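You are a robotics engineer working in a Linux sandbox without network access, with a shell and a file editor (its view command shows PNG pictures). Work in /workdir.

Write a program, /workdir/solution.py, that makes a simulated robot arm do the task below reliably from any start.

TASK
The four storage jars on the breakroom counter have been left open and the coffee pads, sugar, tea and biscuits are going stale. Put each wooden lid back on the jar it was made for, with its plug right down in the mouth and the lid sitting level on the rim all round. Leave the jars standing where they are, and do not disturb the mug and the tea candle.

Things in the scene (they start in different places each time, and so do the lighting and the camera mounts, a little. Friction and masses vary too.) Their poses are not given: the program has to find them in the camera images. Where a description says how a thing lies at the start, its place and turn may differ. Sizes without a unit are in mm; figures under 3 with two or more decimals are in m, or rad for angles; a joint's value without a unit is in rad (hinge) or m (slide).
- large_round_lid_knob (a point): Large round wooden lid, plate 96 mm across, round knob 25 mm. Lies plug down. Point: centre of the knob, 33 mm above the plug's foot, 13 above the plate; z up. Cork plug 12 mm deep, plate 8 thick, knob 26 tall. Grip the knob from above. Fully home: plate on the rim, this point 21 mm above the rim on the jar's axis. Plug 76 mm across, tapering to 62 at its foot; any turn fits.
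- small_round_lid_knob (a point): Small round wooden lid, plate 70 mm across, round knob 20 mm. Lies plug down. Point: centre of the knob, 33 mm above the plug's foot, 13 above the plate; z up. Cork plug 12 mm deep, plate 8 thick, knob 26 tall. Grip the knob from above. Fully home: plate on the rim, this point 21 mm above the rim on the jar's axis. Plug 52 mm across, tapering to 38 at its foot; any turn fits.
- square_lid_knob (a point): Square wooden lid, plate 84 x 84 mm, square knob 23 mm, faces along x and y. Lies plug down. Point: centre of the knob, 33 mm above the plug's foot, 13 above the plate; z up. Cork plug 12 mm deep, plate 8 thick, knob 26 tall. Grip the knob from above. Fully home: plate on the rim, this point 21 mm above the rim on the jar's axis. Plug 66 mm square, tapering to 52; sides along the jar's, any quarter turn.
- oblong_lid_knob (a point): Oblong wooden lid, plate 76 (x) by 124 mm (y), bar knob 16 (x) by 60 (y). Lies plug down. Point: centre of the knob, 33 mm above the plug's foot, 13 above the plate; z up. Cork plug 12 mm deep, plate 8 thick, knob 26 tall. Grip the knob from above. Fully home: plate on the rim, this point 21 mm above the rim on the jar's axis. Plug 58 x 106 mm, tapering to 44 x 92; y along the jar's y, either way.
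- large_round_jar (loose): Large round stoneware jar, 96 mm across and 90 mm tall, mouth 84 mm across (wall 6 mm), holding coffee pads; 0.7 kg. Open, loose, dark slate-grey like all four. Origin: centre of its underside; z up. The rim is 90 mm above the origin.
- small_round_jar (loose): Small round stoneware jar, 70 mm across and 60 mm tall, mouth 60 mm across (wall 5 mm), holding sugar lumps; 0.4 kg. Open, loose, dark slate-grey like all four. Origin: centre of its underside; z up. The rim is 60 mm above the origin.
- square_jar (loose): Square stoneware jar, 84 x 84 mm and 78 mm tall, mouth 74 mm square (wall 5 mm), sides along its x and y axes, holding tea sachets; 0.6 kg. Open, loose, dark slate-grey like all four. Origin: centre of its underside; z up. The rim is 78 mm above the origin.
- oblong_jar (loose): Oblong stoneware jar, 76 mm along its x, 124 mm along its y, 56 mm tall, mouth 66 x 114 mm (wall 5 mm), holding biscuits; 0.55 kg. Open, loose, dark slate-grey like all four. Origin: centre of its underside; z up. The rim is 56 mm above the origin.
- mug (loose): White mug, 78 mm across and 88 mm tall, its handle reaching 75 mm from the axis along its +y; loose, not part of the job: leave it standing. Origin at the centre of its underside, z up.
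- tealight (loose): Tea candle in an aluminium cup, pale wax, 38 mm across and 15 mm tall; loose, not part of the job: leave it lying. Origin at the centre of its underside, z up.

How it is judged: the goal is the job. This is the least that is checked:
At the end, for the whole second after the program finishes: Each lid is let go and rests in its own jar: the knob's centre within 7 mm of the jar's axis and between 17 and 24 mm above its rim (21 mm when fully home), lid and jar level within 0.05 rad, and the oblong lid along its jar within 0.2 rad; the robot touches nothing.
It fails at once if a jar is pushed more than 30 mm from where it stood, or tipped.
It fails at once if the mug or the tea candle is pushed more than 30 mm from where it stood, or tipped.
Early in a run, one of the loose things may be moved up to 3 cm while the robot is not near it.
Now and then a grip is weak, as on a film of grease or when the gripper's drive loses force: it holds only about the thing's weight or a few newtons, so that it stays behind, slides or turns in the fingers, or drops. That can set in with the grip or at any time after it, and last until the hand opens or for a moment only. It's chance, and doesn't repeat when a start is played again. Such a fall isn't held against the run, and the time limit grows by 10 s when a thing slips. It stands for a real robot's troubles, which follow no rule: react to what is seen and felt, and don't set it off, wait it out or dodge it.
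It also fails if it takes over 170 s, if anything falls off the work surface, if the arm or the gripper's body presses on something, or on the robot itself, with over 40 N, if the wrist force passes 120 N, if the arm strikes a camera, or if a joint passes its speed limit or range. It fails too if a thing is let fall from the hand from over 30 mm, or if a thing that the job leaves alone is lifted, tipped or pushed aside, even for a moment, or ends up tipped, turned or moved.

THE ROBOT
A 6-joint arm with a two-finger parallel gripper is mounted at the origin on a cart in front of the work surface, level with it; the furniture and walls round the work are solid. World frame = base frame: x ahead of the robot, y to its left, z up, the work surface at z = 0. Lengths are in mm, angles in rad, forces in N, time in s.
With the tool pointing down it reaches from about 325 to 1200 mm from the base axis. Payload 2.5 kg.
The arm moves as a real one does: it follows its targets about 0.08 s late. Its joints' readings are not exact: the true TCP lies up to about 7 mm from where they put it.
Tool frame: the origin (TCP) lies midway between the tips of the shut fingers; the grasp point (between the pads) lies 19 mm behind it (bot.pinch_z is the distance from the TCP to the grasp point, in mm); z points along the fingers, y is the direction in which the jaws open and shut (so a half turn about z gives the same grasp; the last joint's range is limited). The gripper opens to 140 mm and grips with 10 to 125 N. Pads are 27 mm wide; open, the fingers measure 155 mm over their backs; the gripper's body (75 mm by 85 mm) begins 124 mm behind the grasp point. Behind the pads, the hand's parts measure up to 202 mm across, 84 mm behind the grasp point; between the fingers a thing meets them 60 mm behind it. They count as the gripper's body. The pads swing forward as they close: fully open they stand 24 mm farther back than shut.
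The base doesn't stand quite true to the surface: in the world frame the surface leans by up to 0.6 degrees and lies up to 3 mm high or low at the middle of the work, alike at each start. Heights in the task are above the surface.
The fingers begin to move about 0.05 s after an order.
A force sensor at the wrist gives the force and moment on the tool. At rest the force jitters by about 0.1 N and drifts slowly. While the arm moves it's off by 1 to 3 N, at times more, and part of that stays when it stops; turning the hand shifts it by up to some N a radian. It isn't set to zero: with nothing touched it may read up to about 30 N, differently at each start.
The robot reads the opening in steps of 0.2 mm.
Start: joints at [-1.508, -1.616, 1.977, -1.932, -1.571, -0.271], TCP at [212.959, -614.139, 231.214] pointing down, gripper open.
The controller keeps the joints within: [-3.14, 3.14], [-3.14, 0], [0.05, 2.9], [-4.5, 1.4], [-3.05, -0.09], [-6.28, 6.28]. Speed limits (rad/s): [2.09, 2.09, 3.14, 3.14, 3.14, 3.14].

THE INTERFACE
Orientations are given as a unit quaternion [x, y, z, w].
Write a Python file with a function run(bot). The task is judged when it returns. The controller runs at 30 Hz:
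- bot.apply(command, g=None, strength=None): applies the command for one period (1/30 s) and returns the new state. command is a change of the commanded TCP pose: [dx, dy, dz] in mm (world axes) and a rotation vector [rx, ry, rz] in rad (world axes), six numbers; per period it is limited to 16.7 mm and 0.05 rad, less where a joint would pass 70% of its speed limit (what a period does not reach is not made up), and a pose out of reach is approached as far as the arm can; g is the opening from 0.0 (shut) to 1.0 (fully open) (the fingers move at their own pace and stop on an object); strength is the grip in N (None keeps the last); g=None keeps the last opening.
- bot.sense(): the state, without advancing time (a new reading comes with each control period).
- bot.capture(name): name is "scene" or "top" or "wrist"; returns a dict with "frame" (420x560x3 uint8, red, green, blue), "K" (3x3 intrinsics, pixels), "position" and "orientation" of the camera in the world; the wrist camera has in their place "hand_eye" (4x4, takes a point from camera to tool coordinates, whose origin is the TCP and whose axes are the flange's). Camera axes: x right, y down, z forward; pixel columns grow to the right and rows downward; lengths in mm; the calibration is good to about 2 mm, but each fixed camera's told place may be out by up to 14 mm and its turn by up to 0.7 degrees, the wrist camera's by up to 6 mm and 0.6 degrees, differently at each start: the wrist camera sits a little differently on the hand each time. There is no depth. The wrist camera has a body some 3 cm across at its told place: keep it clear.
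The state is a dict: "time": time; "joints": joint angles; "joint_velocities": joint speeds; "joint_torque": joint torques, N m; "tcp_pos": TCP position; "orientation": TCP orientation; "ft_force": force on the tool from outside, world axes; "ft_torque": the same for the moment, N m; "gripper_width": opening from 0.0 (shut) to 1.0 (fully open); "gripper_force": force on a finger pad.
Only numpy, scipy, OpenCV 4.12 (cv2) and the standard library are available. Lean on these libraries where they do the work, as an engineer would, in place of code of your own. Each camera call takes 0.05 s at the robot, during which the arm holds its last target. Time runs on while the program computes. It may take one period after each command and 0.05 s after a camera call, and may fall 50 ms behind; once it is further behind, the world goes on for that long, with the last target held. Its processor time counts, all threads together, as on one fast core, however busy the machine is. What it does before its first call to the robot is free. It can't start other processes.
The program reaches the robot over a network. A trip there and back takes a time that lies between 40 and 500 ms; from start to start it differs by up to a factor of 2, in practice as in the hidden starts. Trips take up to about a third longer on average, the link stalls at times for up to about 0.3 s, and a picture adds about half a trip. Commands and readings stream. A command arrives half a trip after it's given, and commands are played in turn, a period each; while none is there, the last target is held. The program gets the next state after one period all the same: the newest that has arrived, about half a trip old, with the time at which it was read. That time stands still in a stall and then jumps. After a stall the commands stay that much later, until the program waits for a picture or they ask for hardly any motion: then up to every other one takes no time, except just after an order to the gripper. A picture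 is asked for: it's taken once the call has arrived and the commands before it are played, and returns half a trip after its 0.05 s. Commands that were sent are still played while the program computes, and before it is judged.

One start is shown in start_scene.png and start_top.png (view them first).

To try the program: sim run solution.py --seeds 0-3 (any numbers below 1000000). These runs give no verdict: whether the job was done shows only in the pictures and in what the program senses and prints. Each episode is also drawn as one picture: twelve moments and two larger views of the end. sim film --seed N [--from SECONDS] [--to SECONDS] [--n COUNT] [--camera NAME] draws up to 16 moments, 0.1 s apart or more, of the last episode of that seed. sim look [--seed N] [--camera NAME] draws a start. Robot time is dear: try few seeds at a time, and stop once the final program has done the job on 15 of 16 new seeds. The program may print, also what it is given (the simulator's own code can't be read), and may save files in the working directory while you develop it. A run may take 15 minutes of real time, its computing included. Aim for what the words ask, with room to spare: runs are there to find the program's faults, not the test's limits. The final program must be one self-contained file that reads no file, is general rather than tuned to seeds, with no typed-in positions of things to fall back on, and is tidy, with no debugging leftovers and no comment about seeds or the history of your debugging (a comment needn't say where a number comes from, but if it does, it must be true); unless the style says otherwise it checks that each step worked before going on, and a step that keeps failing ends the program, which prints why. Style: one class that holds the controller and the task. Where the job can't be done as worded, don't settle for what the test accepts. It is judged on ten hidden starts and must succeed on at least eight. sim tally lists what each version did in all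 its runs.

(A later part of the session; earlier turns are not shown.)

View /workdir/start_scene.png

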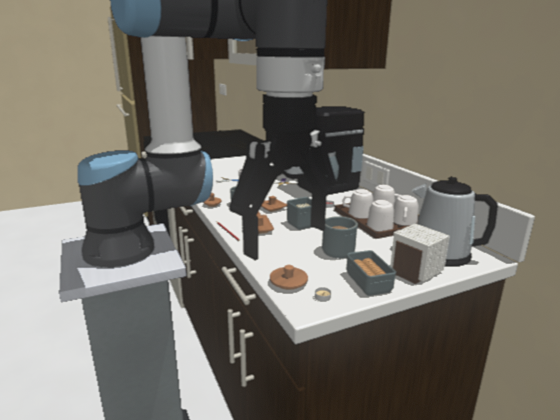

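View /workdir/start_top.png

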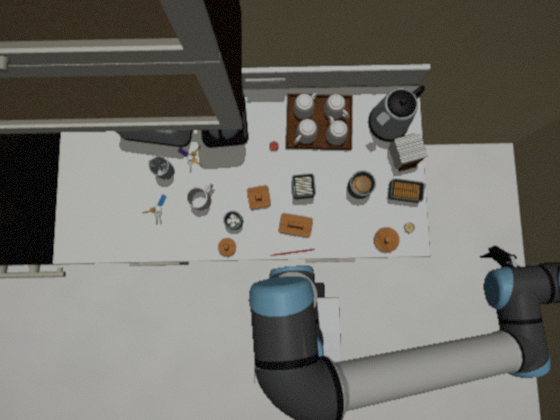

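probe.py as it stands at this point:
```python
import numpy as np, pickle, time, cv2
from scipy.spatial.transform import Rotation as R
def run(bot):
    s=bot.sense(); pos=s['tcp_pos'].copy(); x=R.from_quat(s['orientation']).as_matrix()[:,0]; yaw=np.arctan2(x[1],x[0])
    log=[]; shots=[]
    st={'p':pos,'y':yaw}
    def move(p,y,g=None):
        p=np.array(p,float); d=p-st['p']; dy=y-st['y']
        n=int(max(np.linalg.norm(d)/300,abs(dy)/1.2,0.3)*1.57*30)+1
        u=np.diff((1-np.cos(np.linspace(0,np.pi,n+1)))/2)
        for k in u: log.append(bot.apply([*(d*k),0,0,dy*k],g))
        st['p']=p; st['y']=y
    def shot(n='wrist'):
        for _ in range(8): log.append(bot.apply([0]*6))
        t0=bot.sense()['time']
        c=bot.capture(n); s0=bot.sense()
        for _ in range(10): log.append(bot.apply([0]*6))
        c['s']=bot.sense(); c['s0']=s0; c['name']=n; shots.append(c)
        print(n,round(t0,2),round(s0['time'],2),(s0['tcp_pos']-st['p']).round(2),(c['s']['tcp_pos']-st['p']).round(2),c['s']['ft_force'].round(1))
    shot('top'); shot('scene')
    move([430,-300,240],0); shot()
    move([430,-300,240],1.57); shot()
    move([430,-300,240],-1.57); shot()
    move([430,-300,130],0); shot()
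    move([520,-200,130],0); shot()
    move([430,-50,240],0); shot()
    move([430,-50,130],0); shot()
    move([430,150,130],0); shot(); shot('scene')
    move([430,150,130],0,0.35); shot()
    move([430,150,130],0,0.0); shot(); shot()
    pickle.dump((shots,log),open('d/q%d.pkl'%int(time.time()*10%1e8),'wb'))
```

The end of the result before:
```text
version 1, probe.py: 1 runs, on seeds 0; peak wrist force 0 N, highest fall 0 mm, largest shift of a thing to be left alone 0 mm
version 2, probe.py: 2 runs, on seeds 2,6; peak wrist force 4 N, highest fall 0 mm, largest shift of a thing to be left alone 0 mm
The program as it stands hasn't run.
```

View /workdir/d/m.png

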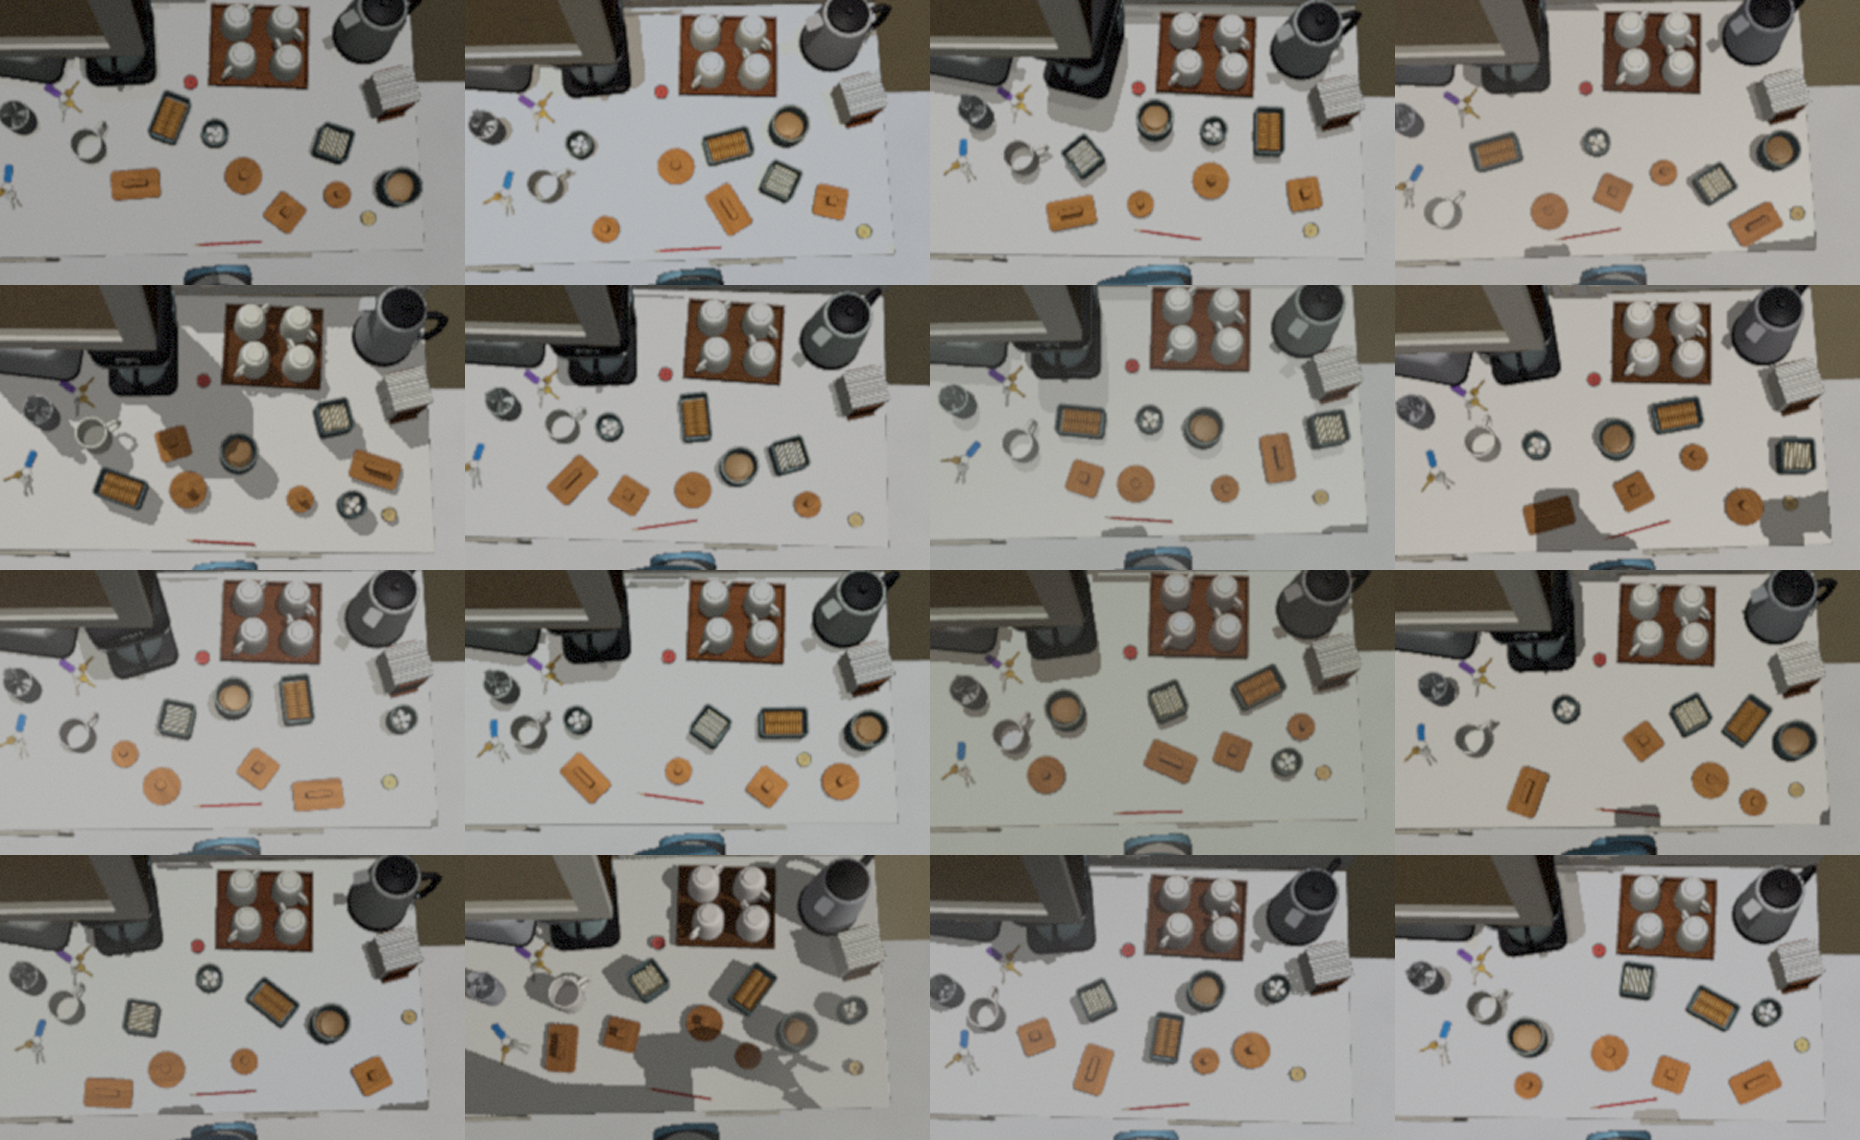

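```bash
cd /workdir; python3 - <<'E'
s=open('probe.py').read()
a=s.index("    shot('top')"); b=s.index("    pickle.dump")
s=s[:a]+"""    shot('top'); shot('scene')
    move([470,-290,420],0); shot()
    move([470,-70,420],0); shot()
    move([470,150,420],0); shot(); shot('scene')
    move([470,150,150],0,0.38); shot(); shot('scene')
    move([470,-70,150],0); shot()
    move([470,-290,150],0); shot(); shot('scene')
"""+s[b:]
open('probe.py','w').write(s)
E
for s in 20 13 11; do sim run probe.py --seeds $s | head -2; done
python3 -c "
import cv2,numpy as np,pickle,glob
rows=[]
for k,f in enumerate(sorted(glob.glob('d/q*.pkl'))[2:]):
  sh,_=pickle.load(open(f,'rb'))
  ims=[s['frame'][...,::-1] for s in sh if s['name']=='wrist']
  rows+=[np.hstack(ims[:3]),np.hstack(ims[3:])]
cv2.imwrite('d/w0.png',np.vstack(rows))
up=lambda i:cv2.resize((255*(i[...,::-1]/255.)**.6).astype('uint8'),None,fx=2,fy=2,interpolation=cv2.INTER_CUBIC)
cv2.imwrite('d/w1.png',np.vstack([np.hstack([up(sh[0]['frame']),up(sh[5]['frame'])]),np.hstack([up(sh[7]['frame']),up(sh[10]['frame'])])]))
"
```

View /workdir/d/w0.png

View /workdir/d/w1.png

```text
seed 20: ran (21.93 s)
  peaks (forces smoothed over 0.04 s; joint_speed as a share of its limit): {'wrist_N': 1.26, 'joint_speed': 0.31}
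seed 13: ran (21.11 s)
  peaks (forces smoothed over 0.04 s; joint_speed as a share of its limit): {'wrist_N': 1.36, 'joint_speed': 0.31}
seed 11: ran (20.87 s)
  peaks (forces smoothed over 0.04 s; joint_speed as a share of its limit): {'wrist_N': 1.26, 'joint_speed': 0.31}
```

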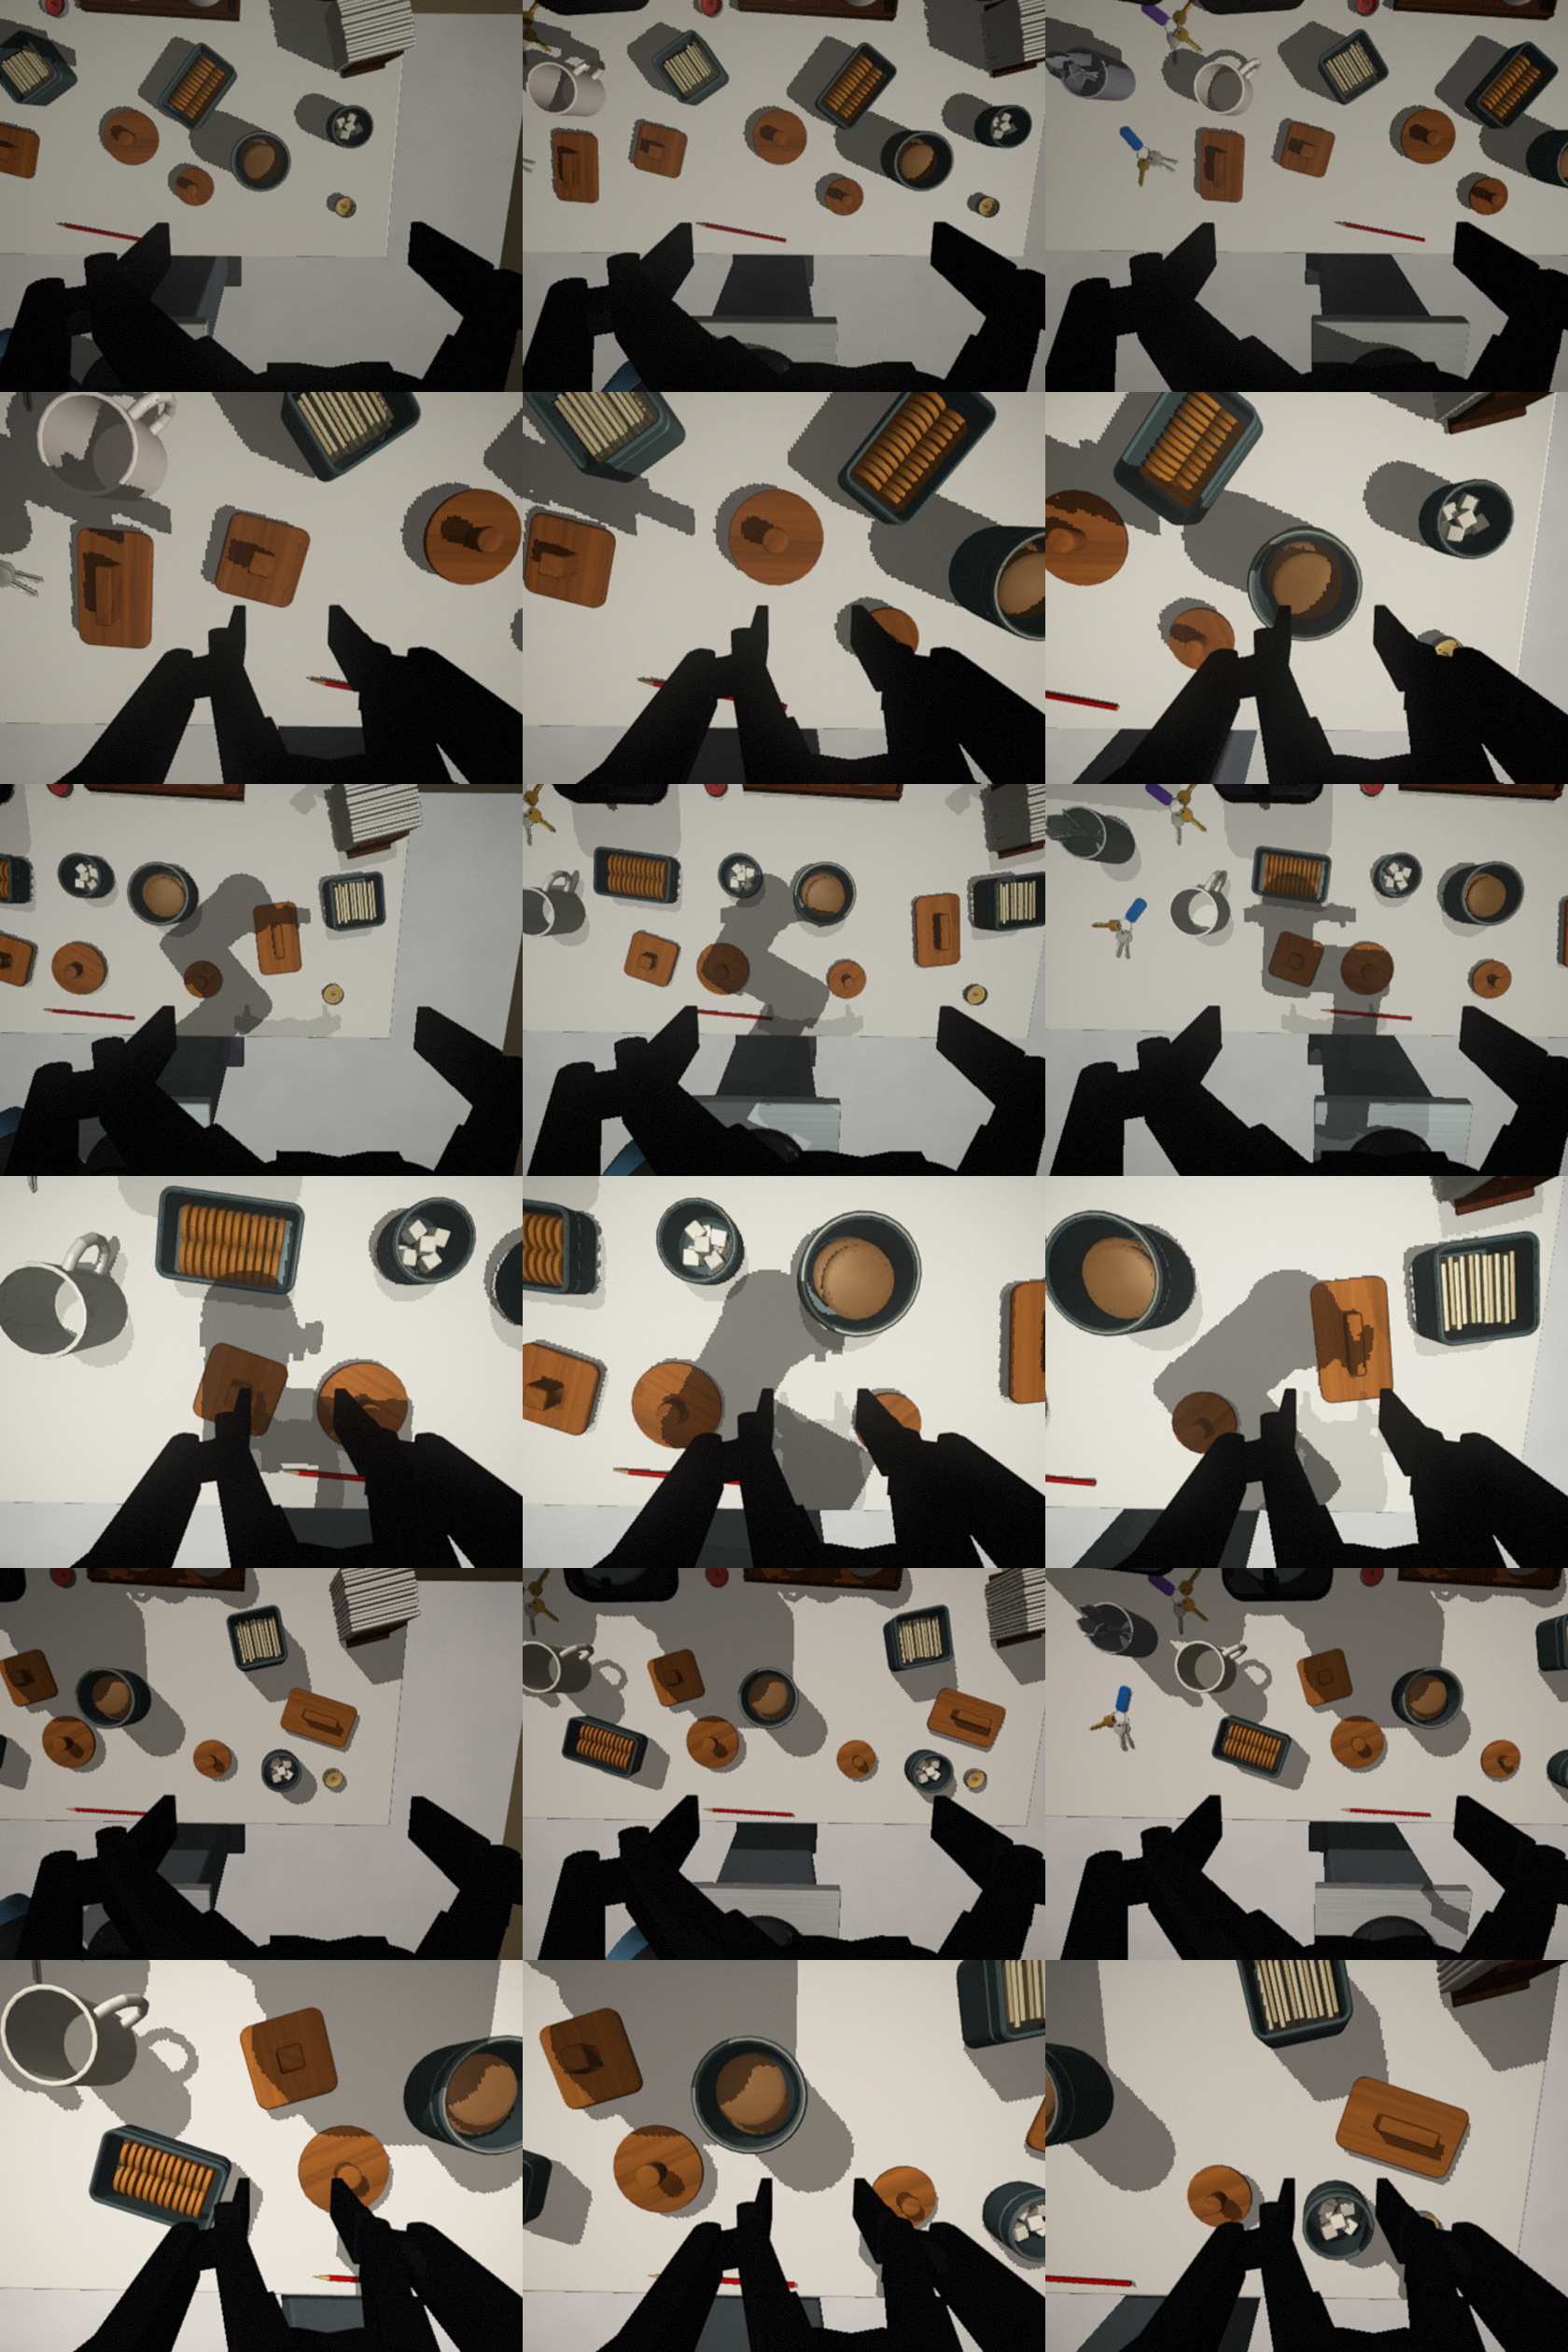

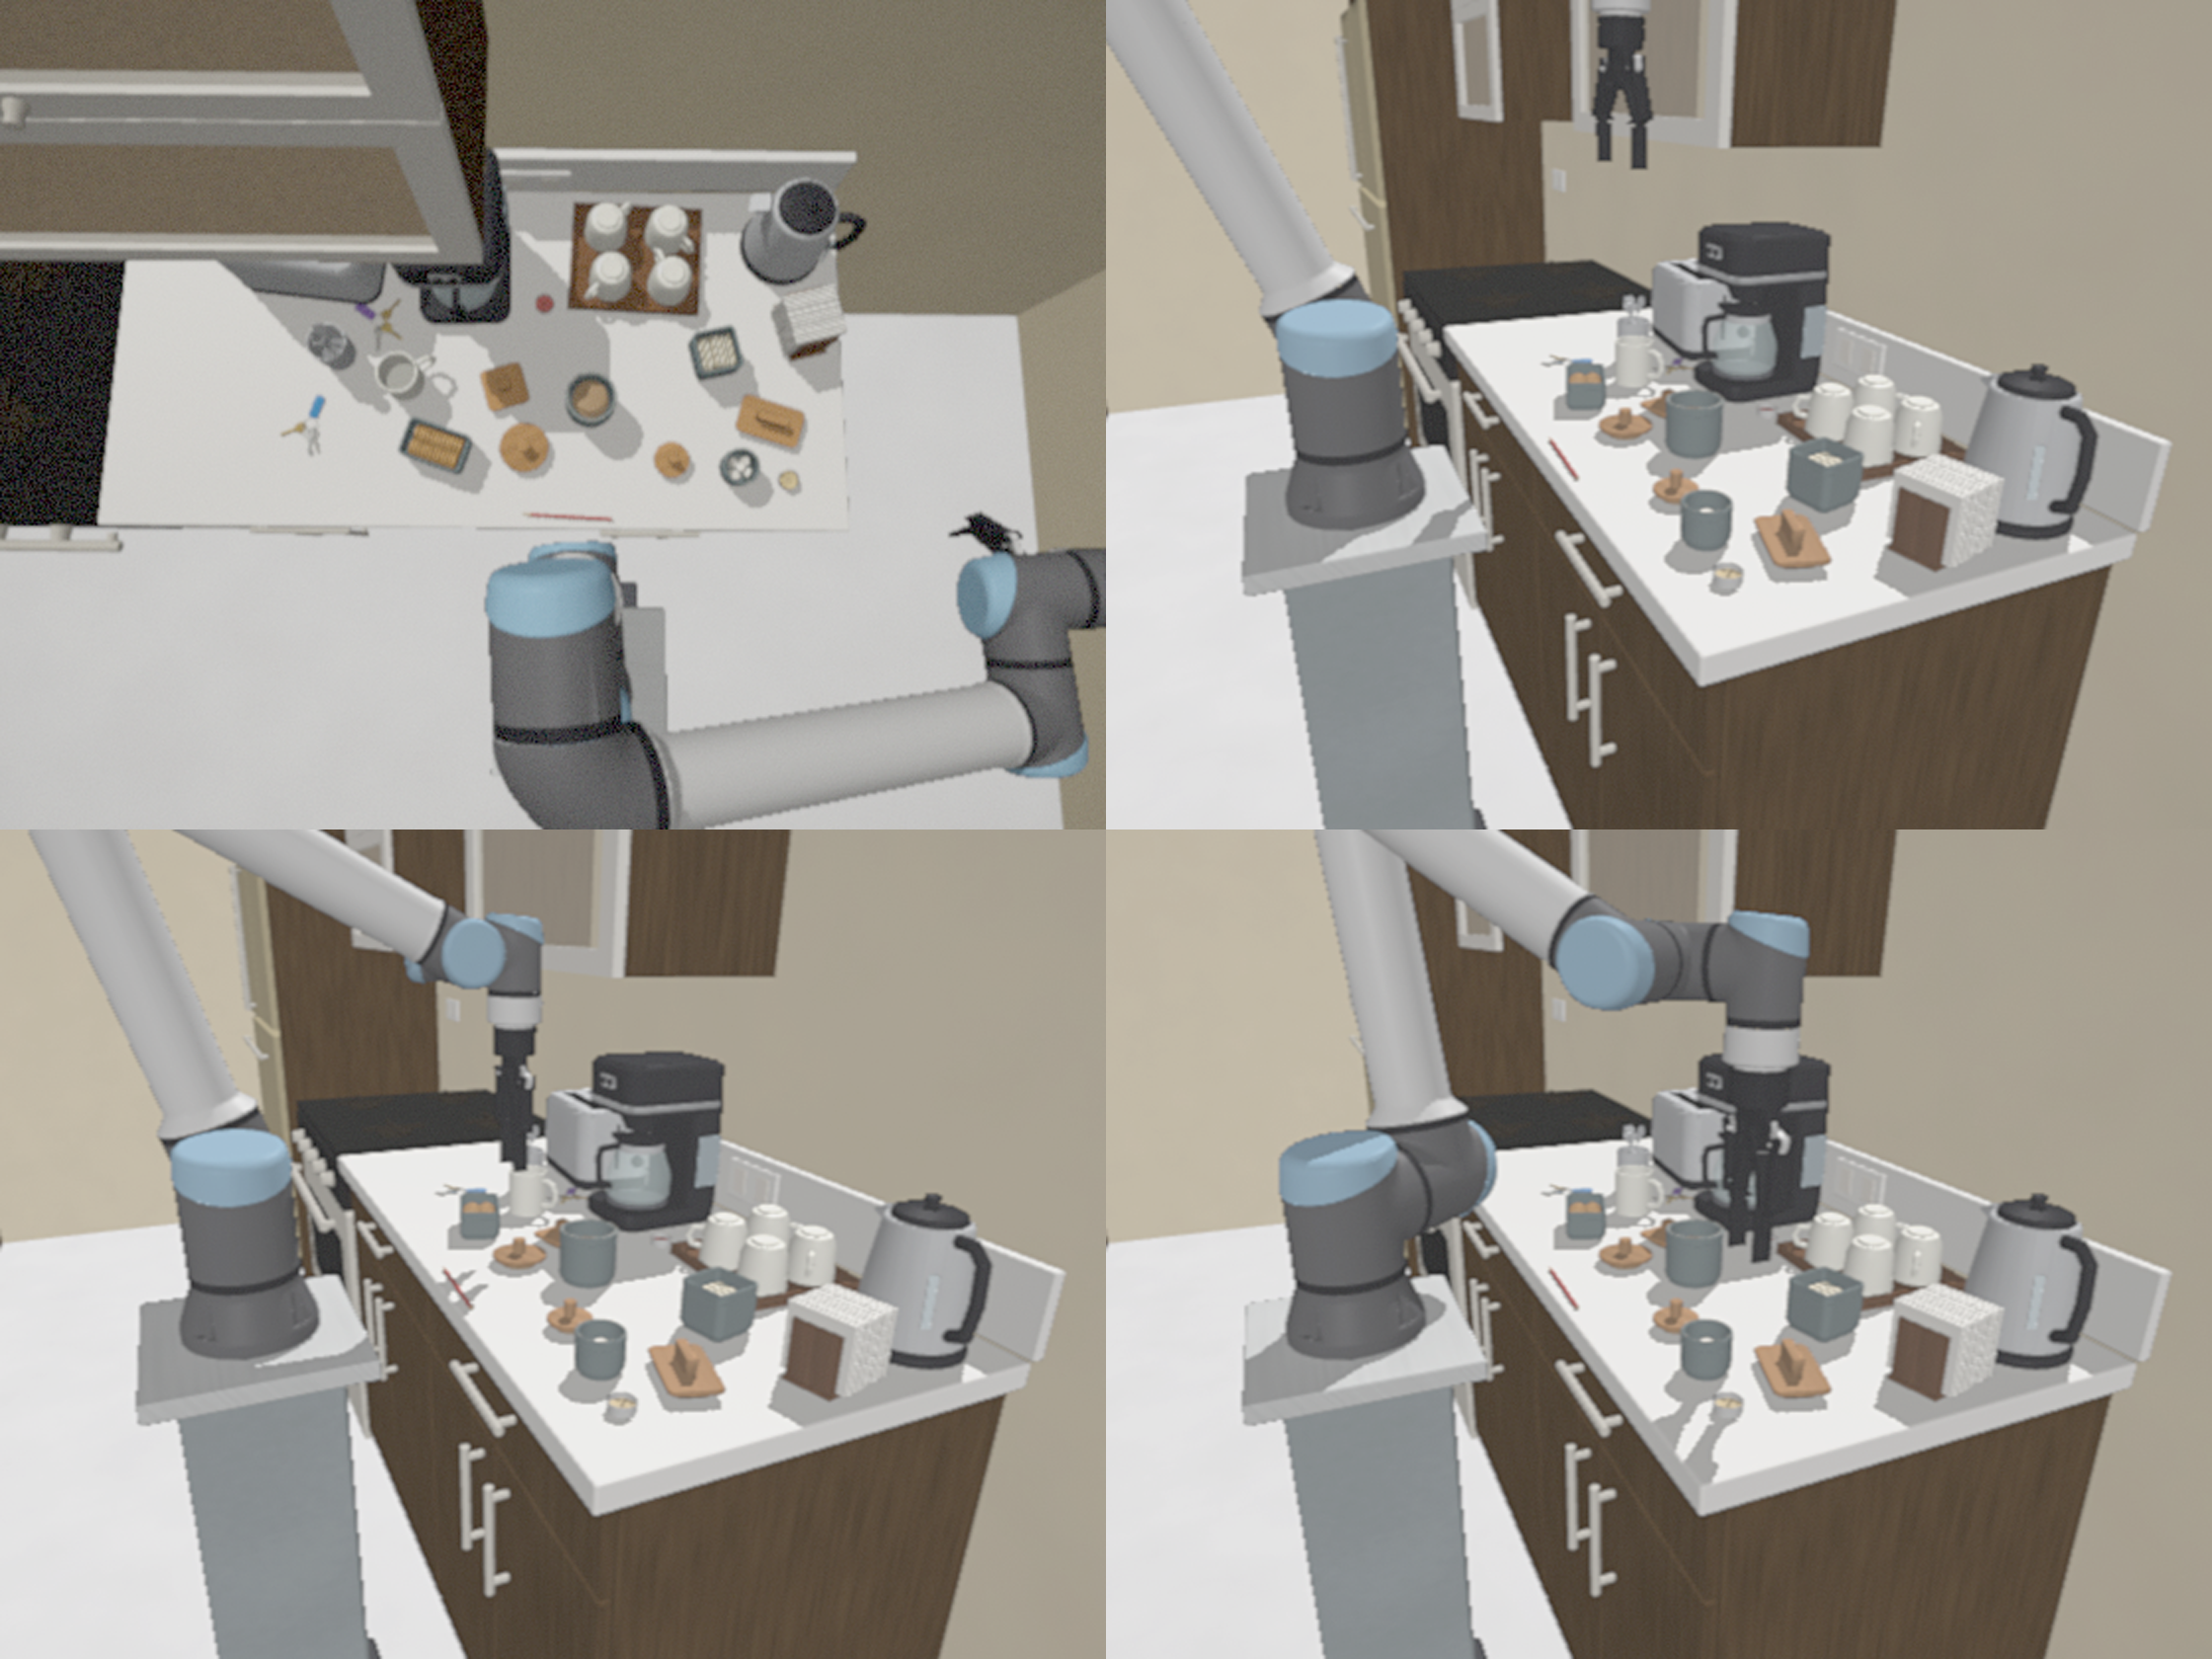

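```bash
cd /workdir; cat > t1.py <<'E'
import cv2,numpy as np,pickle,glob
from scipy.spatial.transform import Rotation as R
np.set_printoptions(linewidth=200,precision=2,suppress=True)
fs=sorted(glob.glob('d/q*.pkl'))
sh,log=pickle.load(open(fs[-1],'rb'))
def ray(c,u,v):
    d=R.from_quat(c['orientation']).apply(np.linalg.solve(c['K'],[u*1.0127/2,v*1.0127/2,1])); return c['position'],d/np.linalg.norm(d)
def tri(*rs):
    A=sum(np.eye(3)-np.outer(d,d) for o,d in rs); b=sum((np.eye(3)-np.outer(d,d))@o for o,d in rs); return np.linalg.solve(A,b)
T,S=sh[0],sh[5]
print('cupboard',tri(ray(T,483,263),ray(S,616,147)))
print('napkin',tri(ray(T,790,332),ray(S,1955-1106,498)))
print('kettle',tri(ray(T,806,207),ray(S,2037-1106,370)))
o,d=ray(T,505,320); print('machine base',o+d*(30-o[2])/d[2])
o,d=ray(S,1731-1106,236); print('machine top',o+d*(150-o[1])/d[1])
for f in fs:
    sh,log=pickle.load(open(f,'rb'))
    ims=[s['frame'] for s in sh if s['name']=='wrist' and s['s']['gripper_width']>.99]
    m=np.max([cv2.GaussianBlur(i,(0,0),.7)[...,1] for i in ims],0)
    print(f,m[300:330,50:80].mean(), [ (r,np.where(np.diff((m[r]<60).astype(int)))[0]) for r in (250,270)], [np.argmax(m[200:,c]<60)+200 for c in (178,446)])
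    w=np.array([(s['time'],s['gripper_width']*140) for s in log]); k=np.where(abs(np.diff(w[:,1]))>.5)[0]; print(w[k[0]:k[0]+25:2].T)
    print(sh[2]['hand_eye'][:3,3])
cv2.imwrite('d/z.png',cv2.resize(np.hstack([m[225:300,140:215],m[225:300,420:495]]),None,fx=8,fy=8,interpolation=cv2.INTER_NEAREST))
E
python3 t1.py
```

View /workdir/d/z.png

```text
cupboard [637.28 146.41 461.71]
napkin [ 675.16 -417.09   48.99]
kettle [ 841.09 -393.99  204.43]
machine base [672.89 148.18  30.  ]
machine top [669.95 150.   309.96]
d/q92216947.pkl 30.255555555555556 [(250, array([166, 184, 439, 459])), (270, array([146, 185, 437, 489]))] [np.int64(244), np.int64(245)]
[[ 25.58  25.64  25.72  25.78  25.85  25.92  25.98  26.04  26.58  26.62  26.72  26.78  26.85]
 [139.94 134.06 115.58  98.95  82.32  65.52  50.23  49.06  49.06  49.06  49.06  49.06  49.06]]
[  69.95  -16.07 -223.63]
d/q92217241.pkl 28.265555555555554 [(250, array([160, 182, 443, 474])), (270, array([140, 183, 441, 508]))] [np.int64(241), np.int64(240)]
[[ 24.86  24.93  25.    25.06  25.13  25.2   25.26  25.33  25.77  25.83  25.91  25.98  26.01]
 [139.94 126.   107.18  92.74  73.92  57.29  49.22  49.06  49.06  49.06  49.06  49.06  49.06]]
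[  69.95  -16.07 -223.63]
d/q92219288.pkl 19.57 [(250, array([156, 180, 439, 472])), (270, array([135, 181, 437, 506]))] [np.int64(239), np.int64(238)]
[[ 11.45  11.51  11.58  11.64  11.71  11.78  11.82  11.91  11.97  12.04  12.12  12.16  12.24]
 [139.94 130.03 111.38  96.77  80.14  63.5   53.93  53.26  53.26  53.26  53.26  53.26  53.26]]
[  69.95  -16.07 -223.63]
d/q92219532.pkl 18.925555555555555 [(250, array([162, 186, 446, 477])), (270, array([142, 187, 444, 510]))] [np.int64(238), np.int64(255)]
[[ 11.05  11.12  11.19  11.26  11.32  11.38  11.46  11.53  11.59  11.65  11.72  11.79  11.86]
 [139.94 126.   107.18  90.55  75.94  59.3   53.26  53.26  53.26  53.26  53.26  53.26  53.26]]
[  69.95  -16.07 -223.62]
d/q92219747.pkl 26.606666666666666 [(250, array([169, 187, 440, 460])), (270, array([149, 187, 438, 491]))] [np.int64(244), np.int64(245)]
[[ 10.84  10.9   10.97  11.05  11.11  11.18  11.23  11.31  11.38  11.43  11.5   11.57  11.64]
 [139.94 134.06 115.58  96.77  82.32  65.52  53.93  53.26  53.26  53.26  53.26  53.26  53.26]]
[  69.95  -16.07 -223.63]
```

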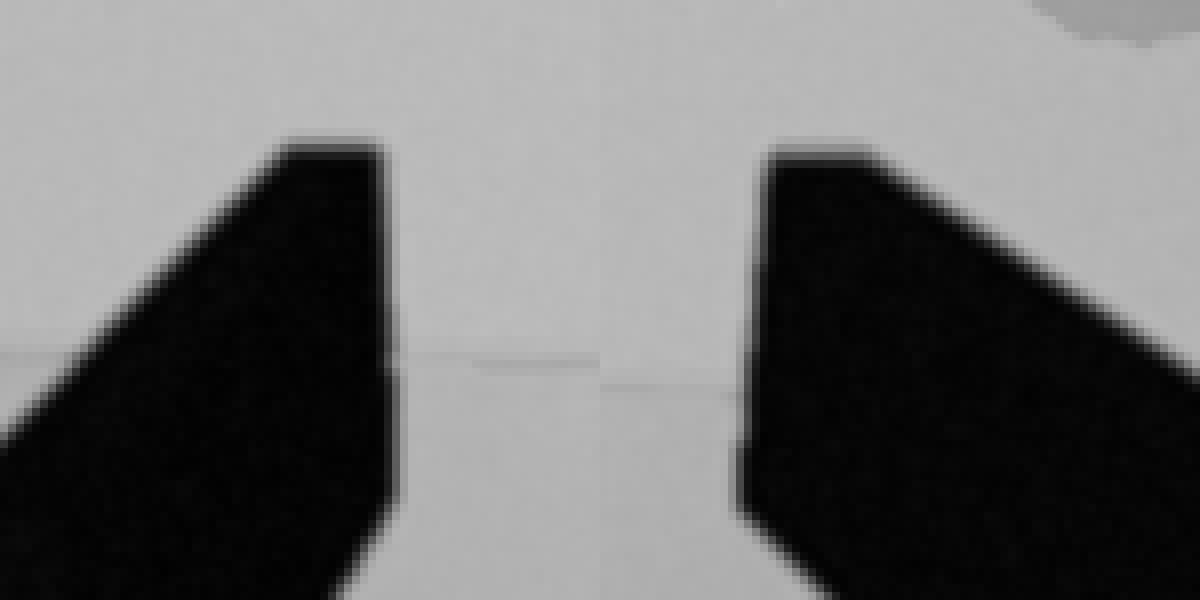

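```bash
cd /workdir; cat > t2.py <<'E'
import cv2,numpy as np,pickle,glob
fs=sorted(glob.glob('d/q*.pkl')); rows=[]
for f,k in zip(fs,(7,2,3,3,3)):
    sh,log=pickle.load(open(f,'rb'))
    im=sh[k]['frame'].astype('f4')
    px=im[:225:4,::4].reshape(-1,3); l=px.sum(1); w=px[(l>np.percentile(l,65))&(l<np.percentile(l,90))].mean(0); print(w)
    im=im/w
    r,g,b=cv2.split(cv2.GaussianBlur(im,(0,0),1.2))
    wood=(r-b)/(r+b+.05); slate=((g+b)/2-r)/((g+b)/2+.05)
    v=lambda a:cv2.cvtColor(np.clip(a*255,0,255).astype('uint8'),cv2.COLOR_GRAY2BGR)[:300]
    rows.append(np.hstack([v(wood/.7),v(slate/.2),v(1-r/.5)]))
cv2.imwrite('d/z.png',np.vstack(rows))
E
python3 t2.py
```

View /workdir/d/z.png

```text
[169.05818 164.07724 152.42996]
[132.0348  131.24895 126.36867]
[163.63976 159.68167 148.83852]
[187.85698 185.46507 175.88974]
[183.2312  176.10005 165.7382 ]
```

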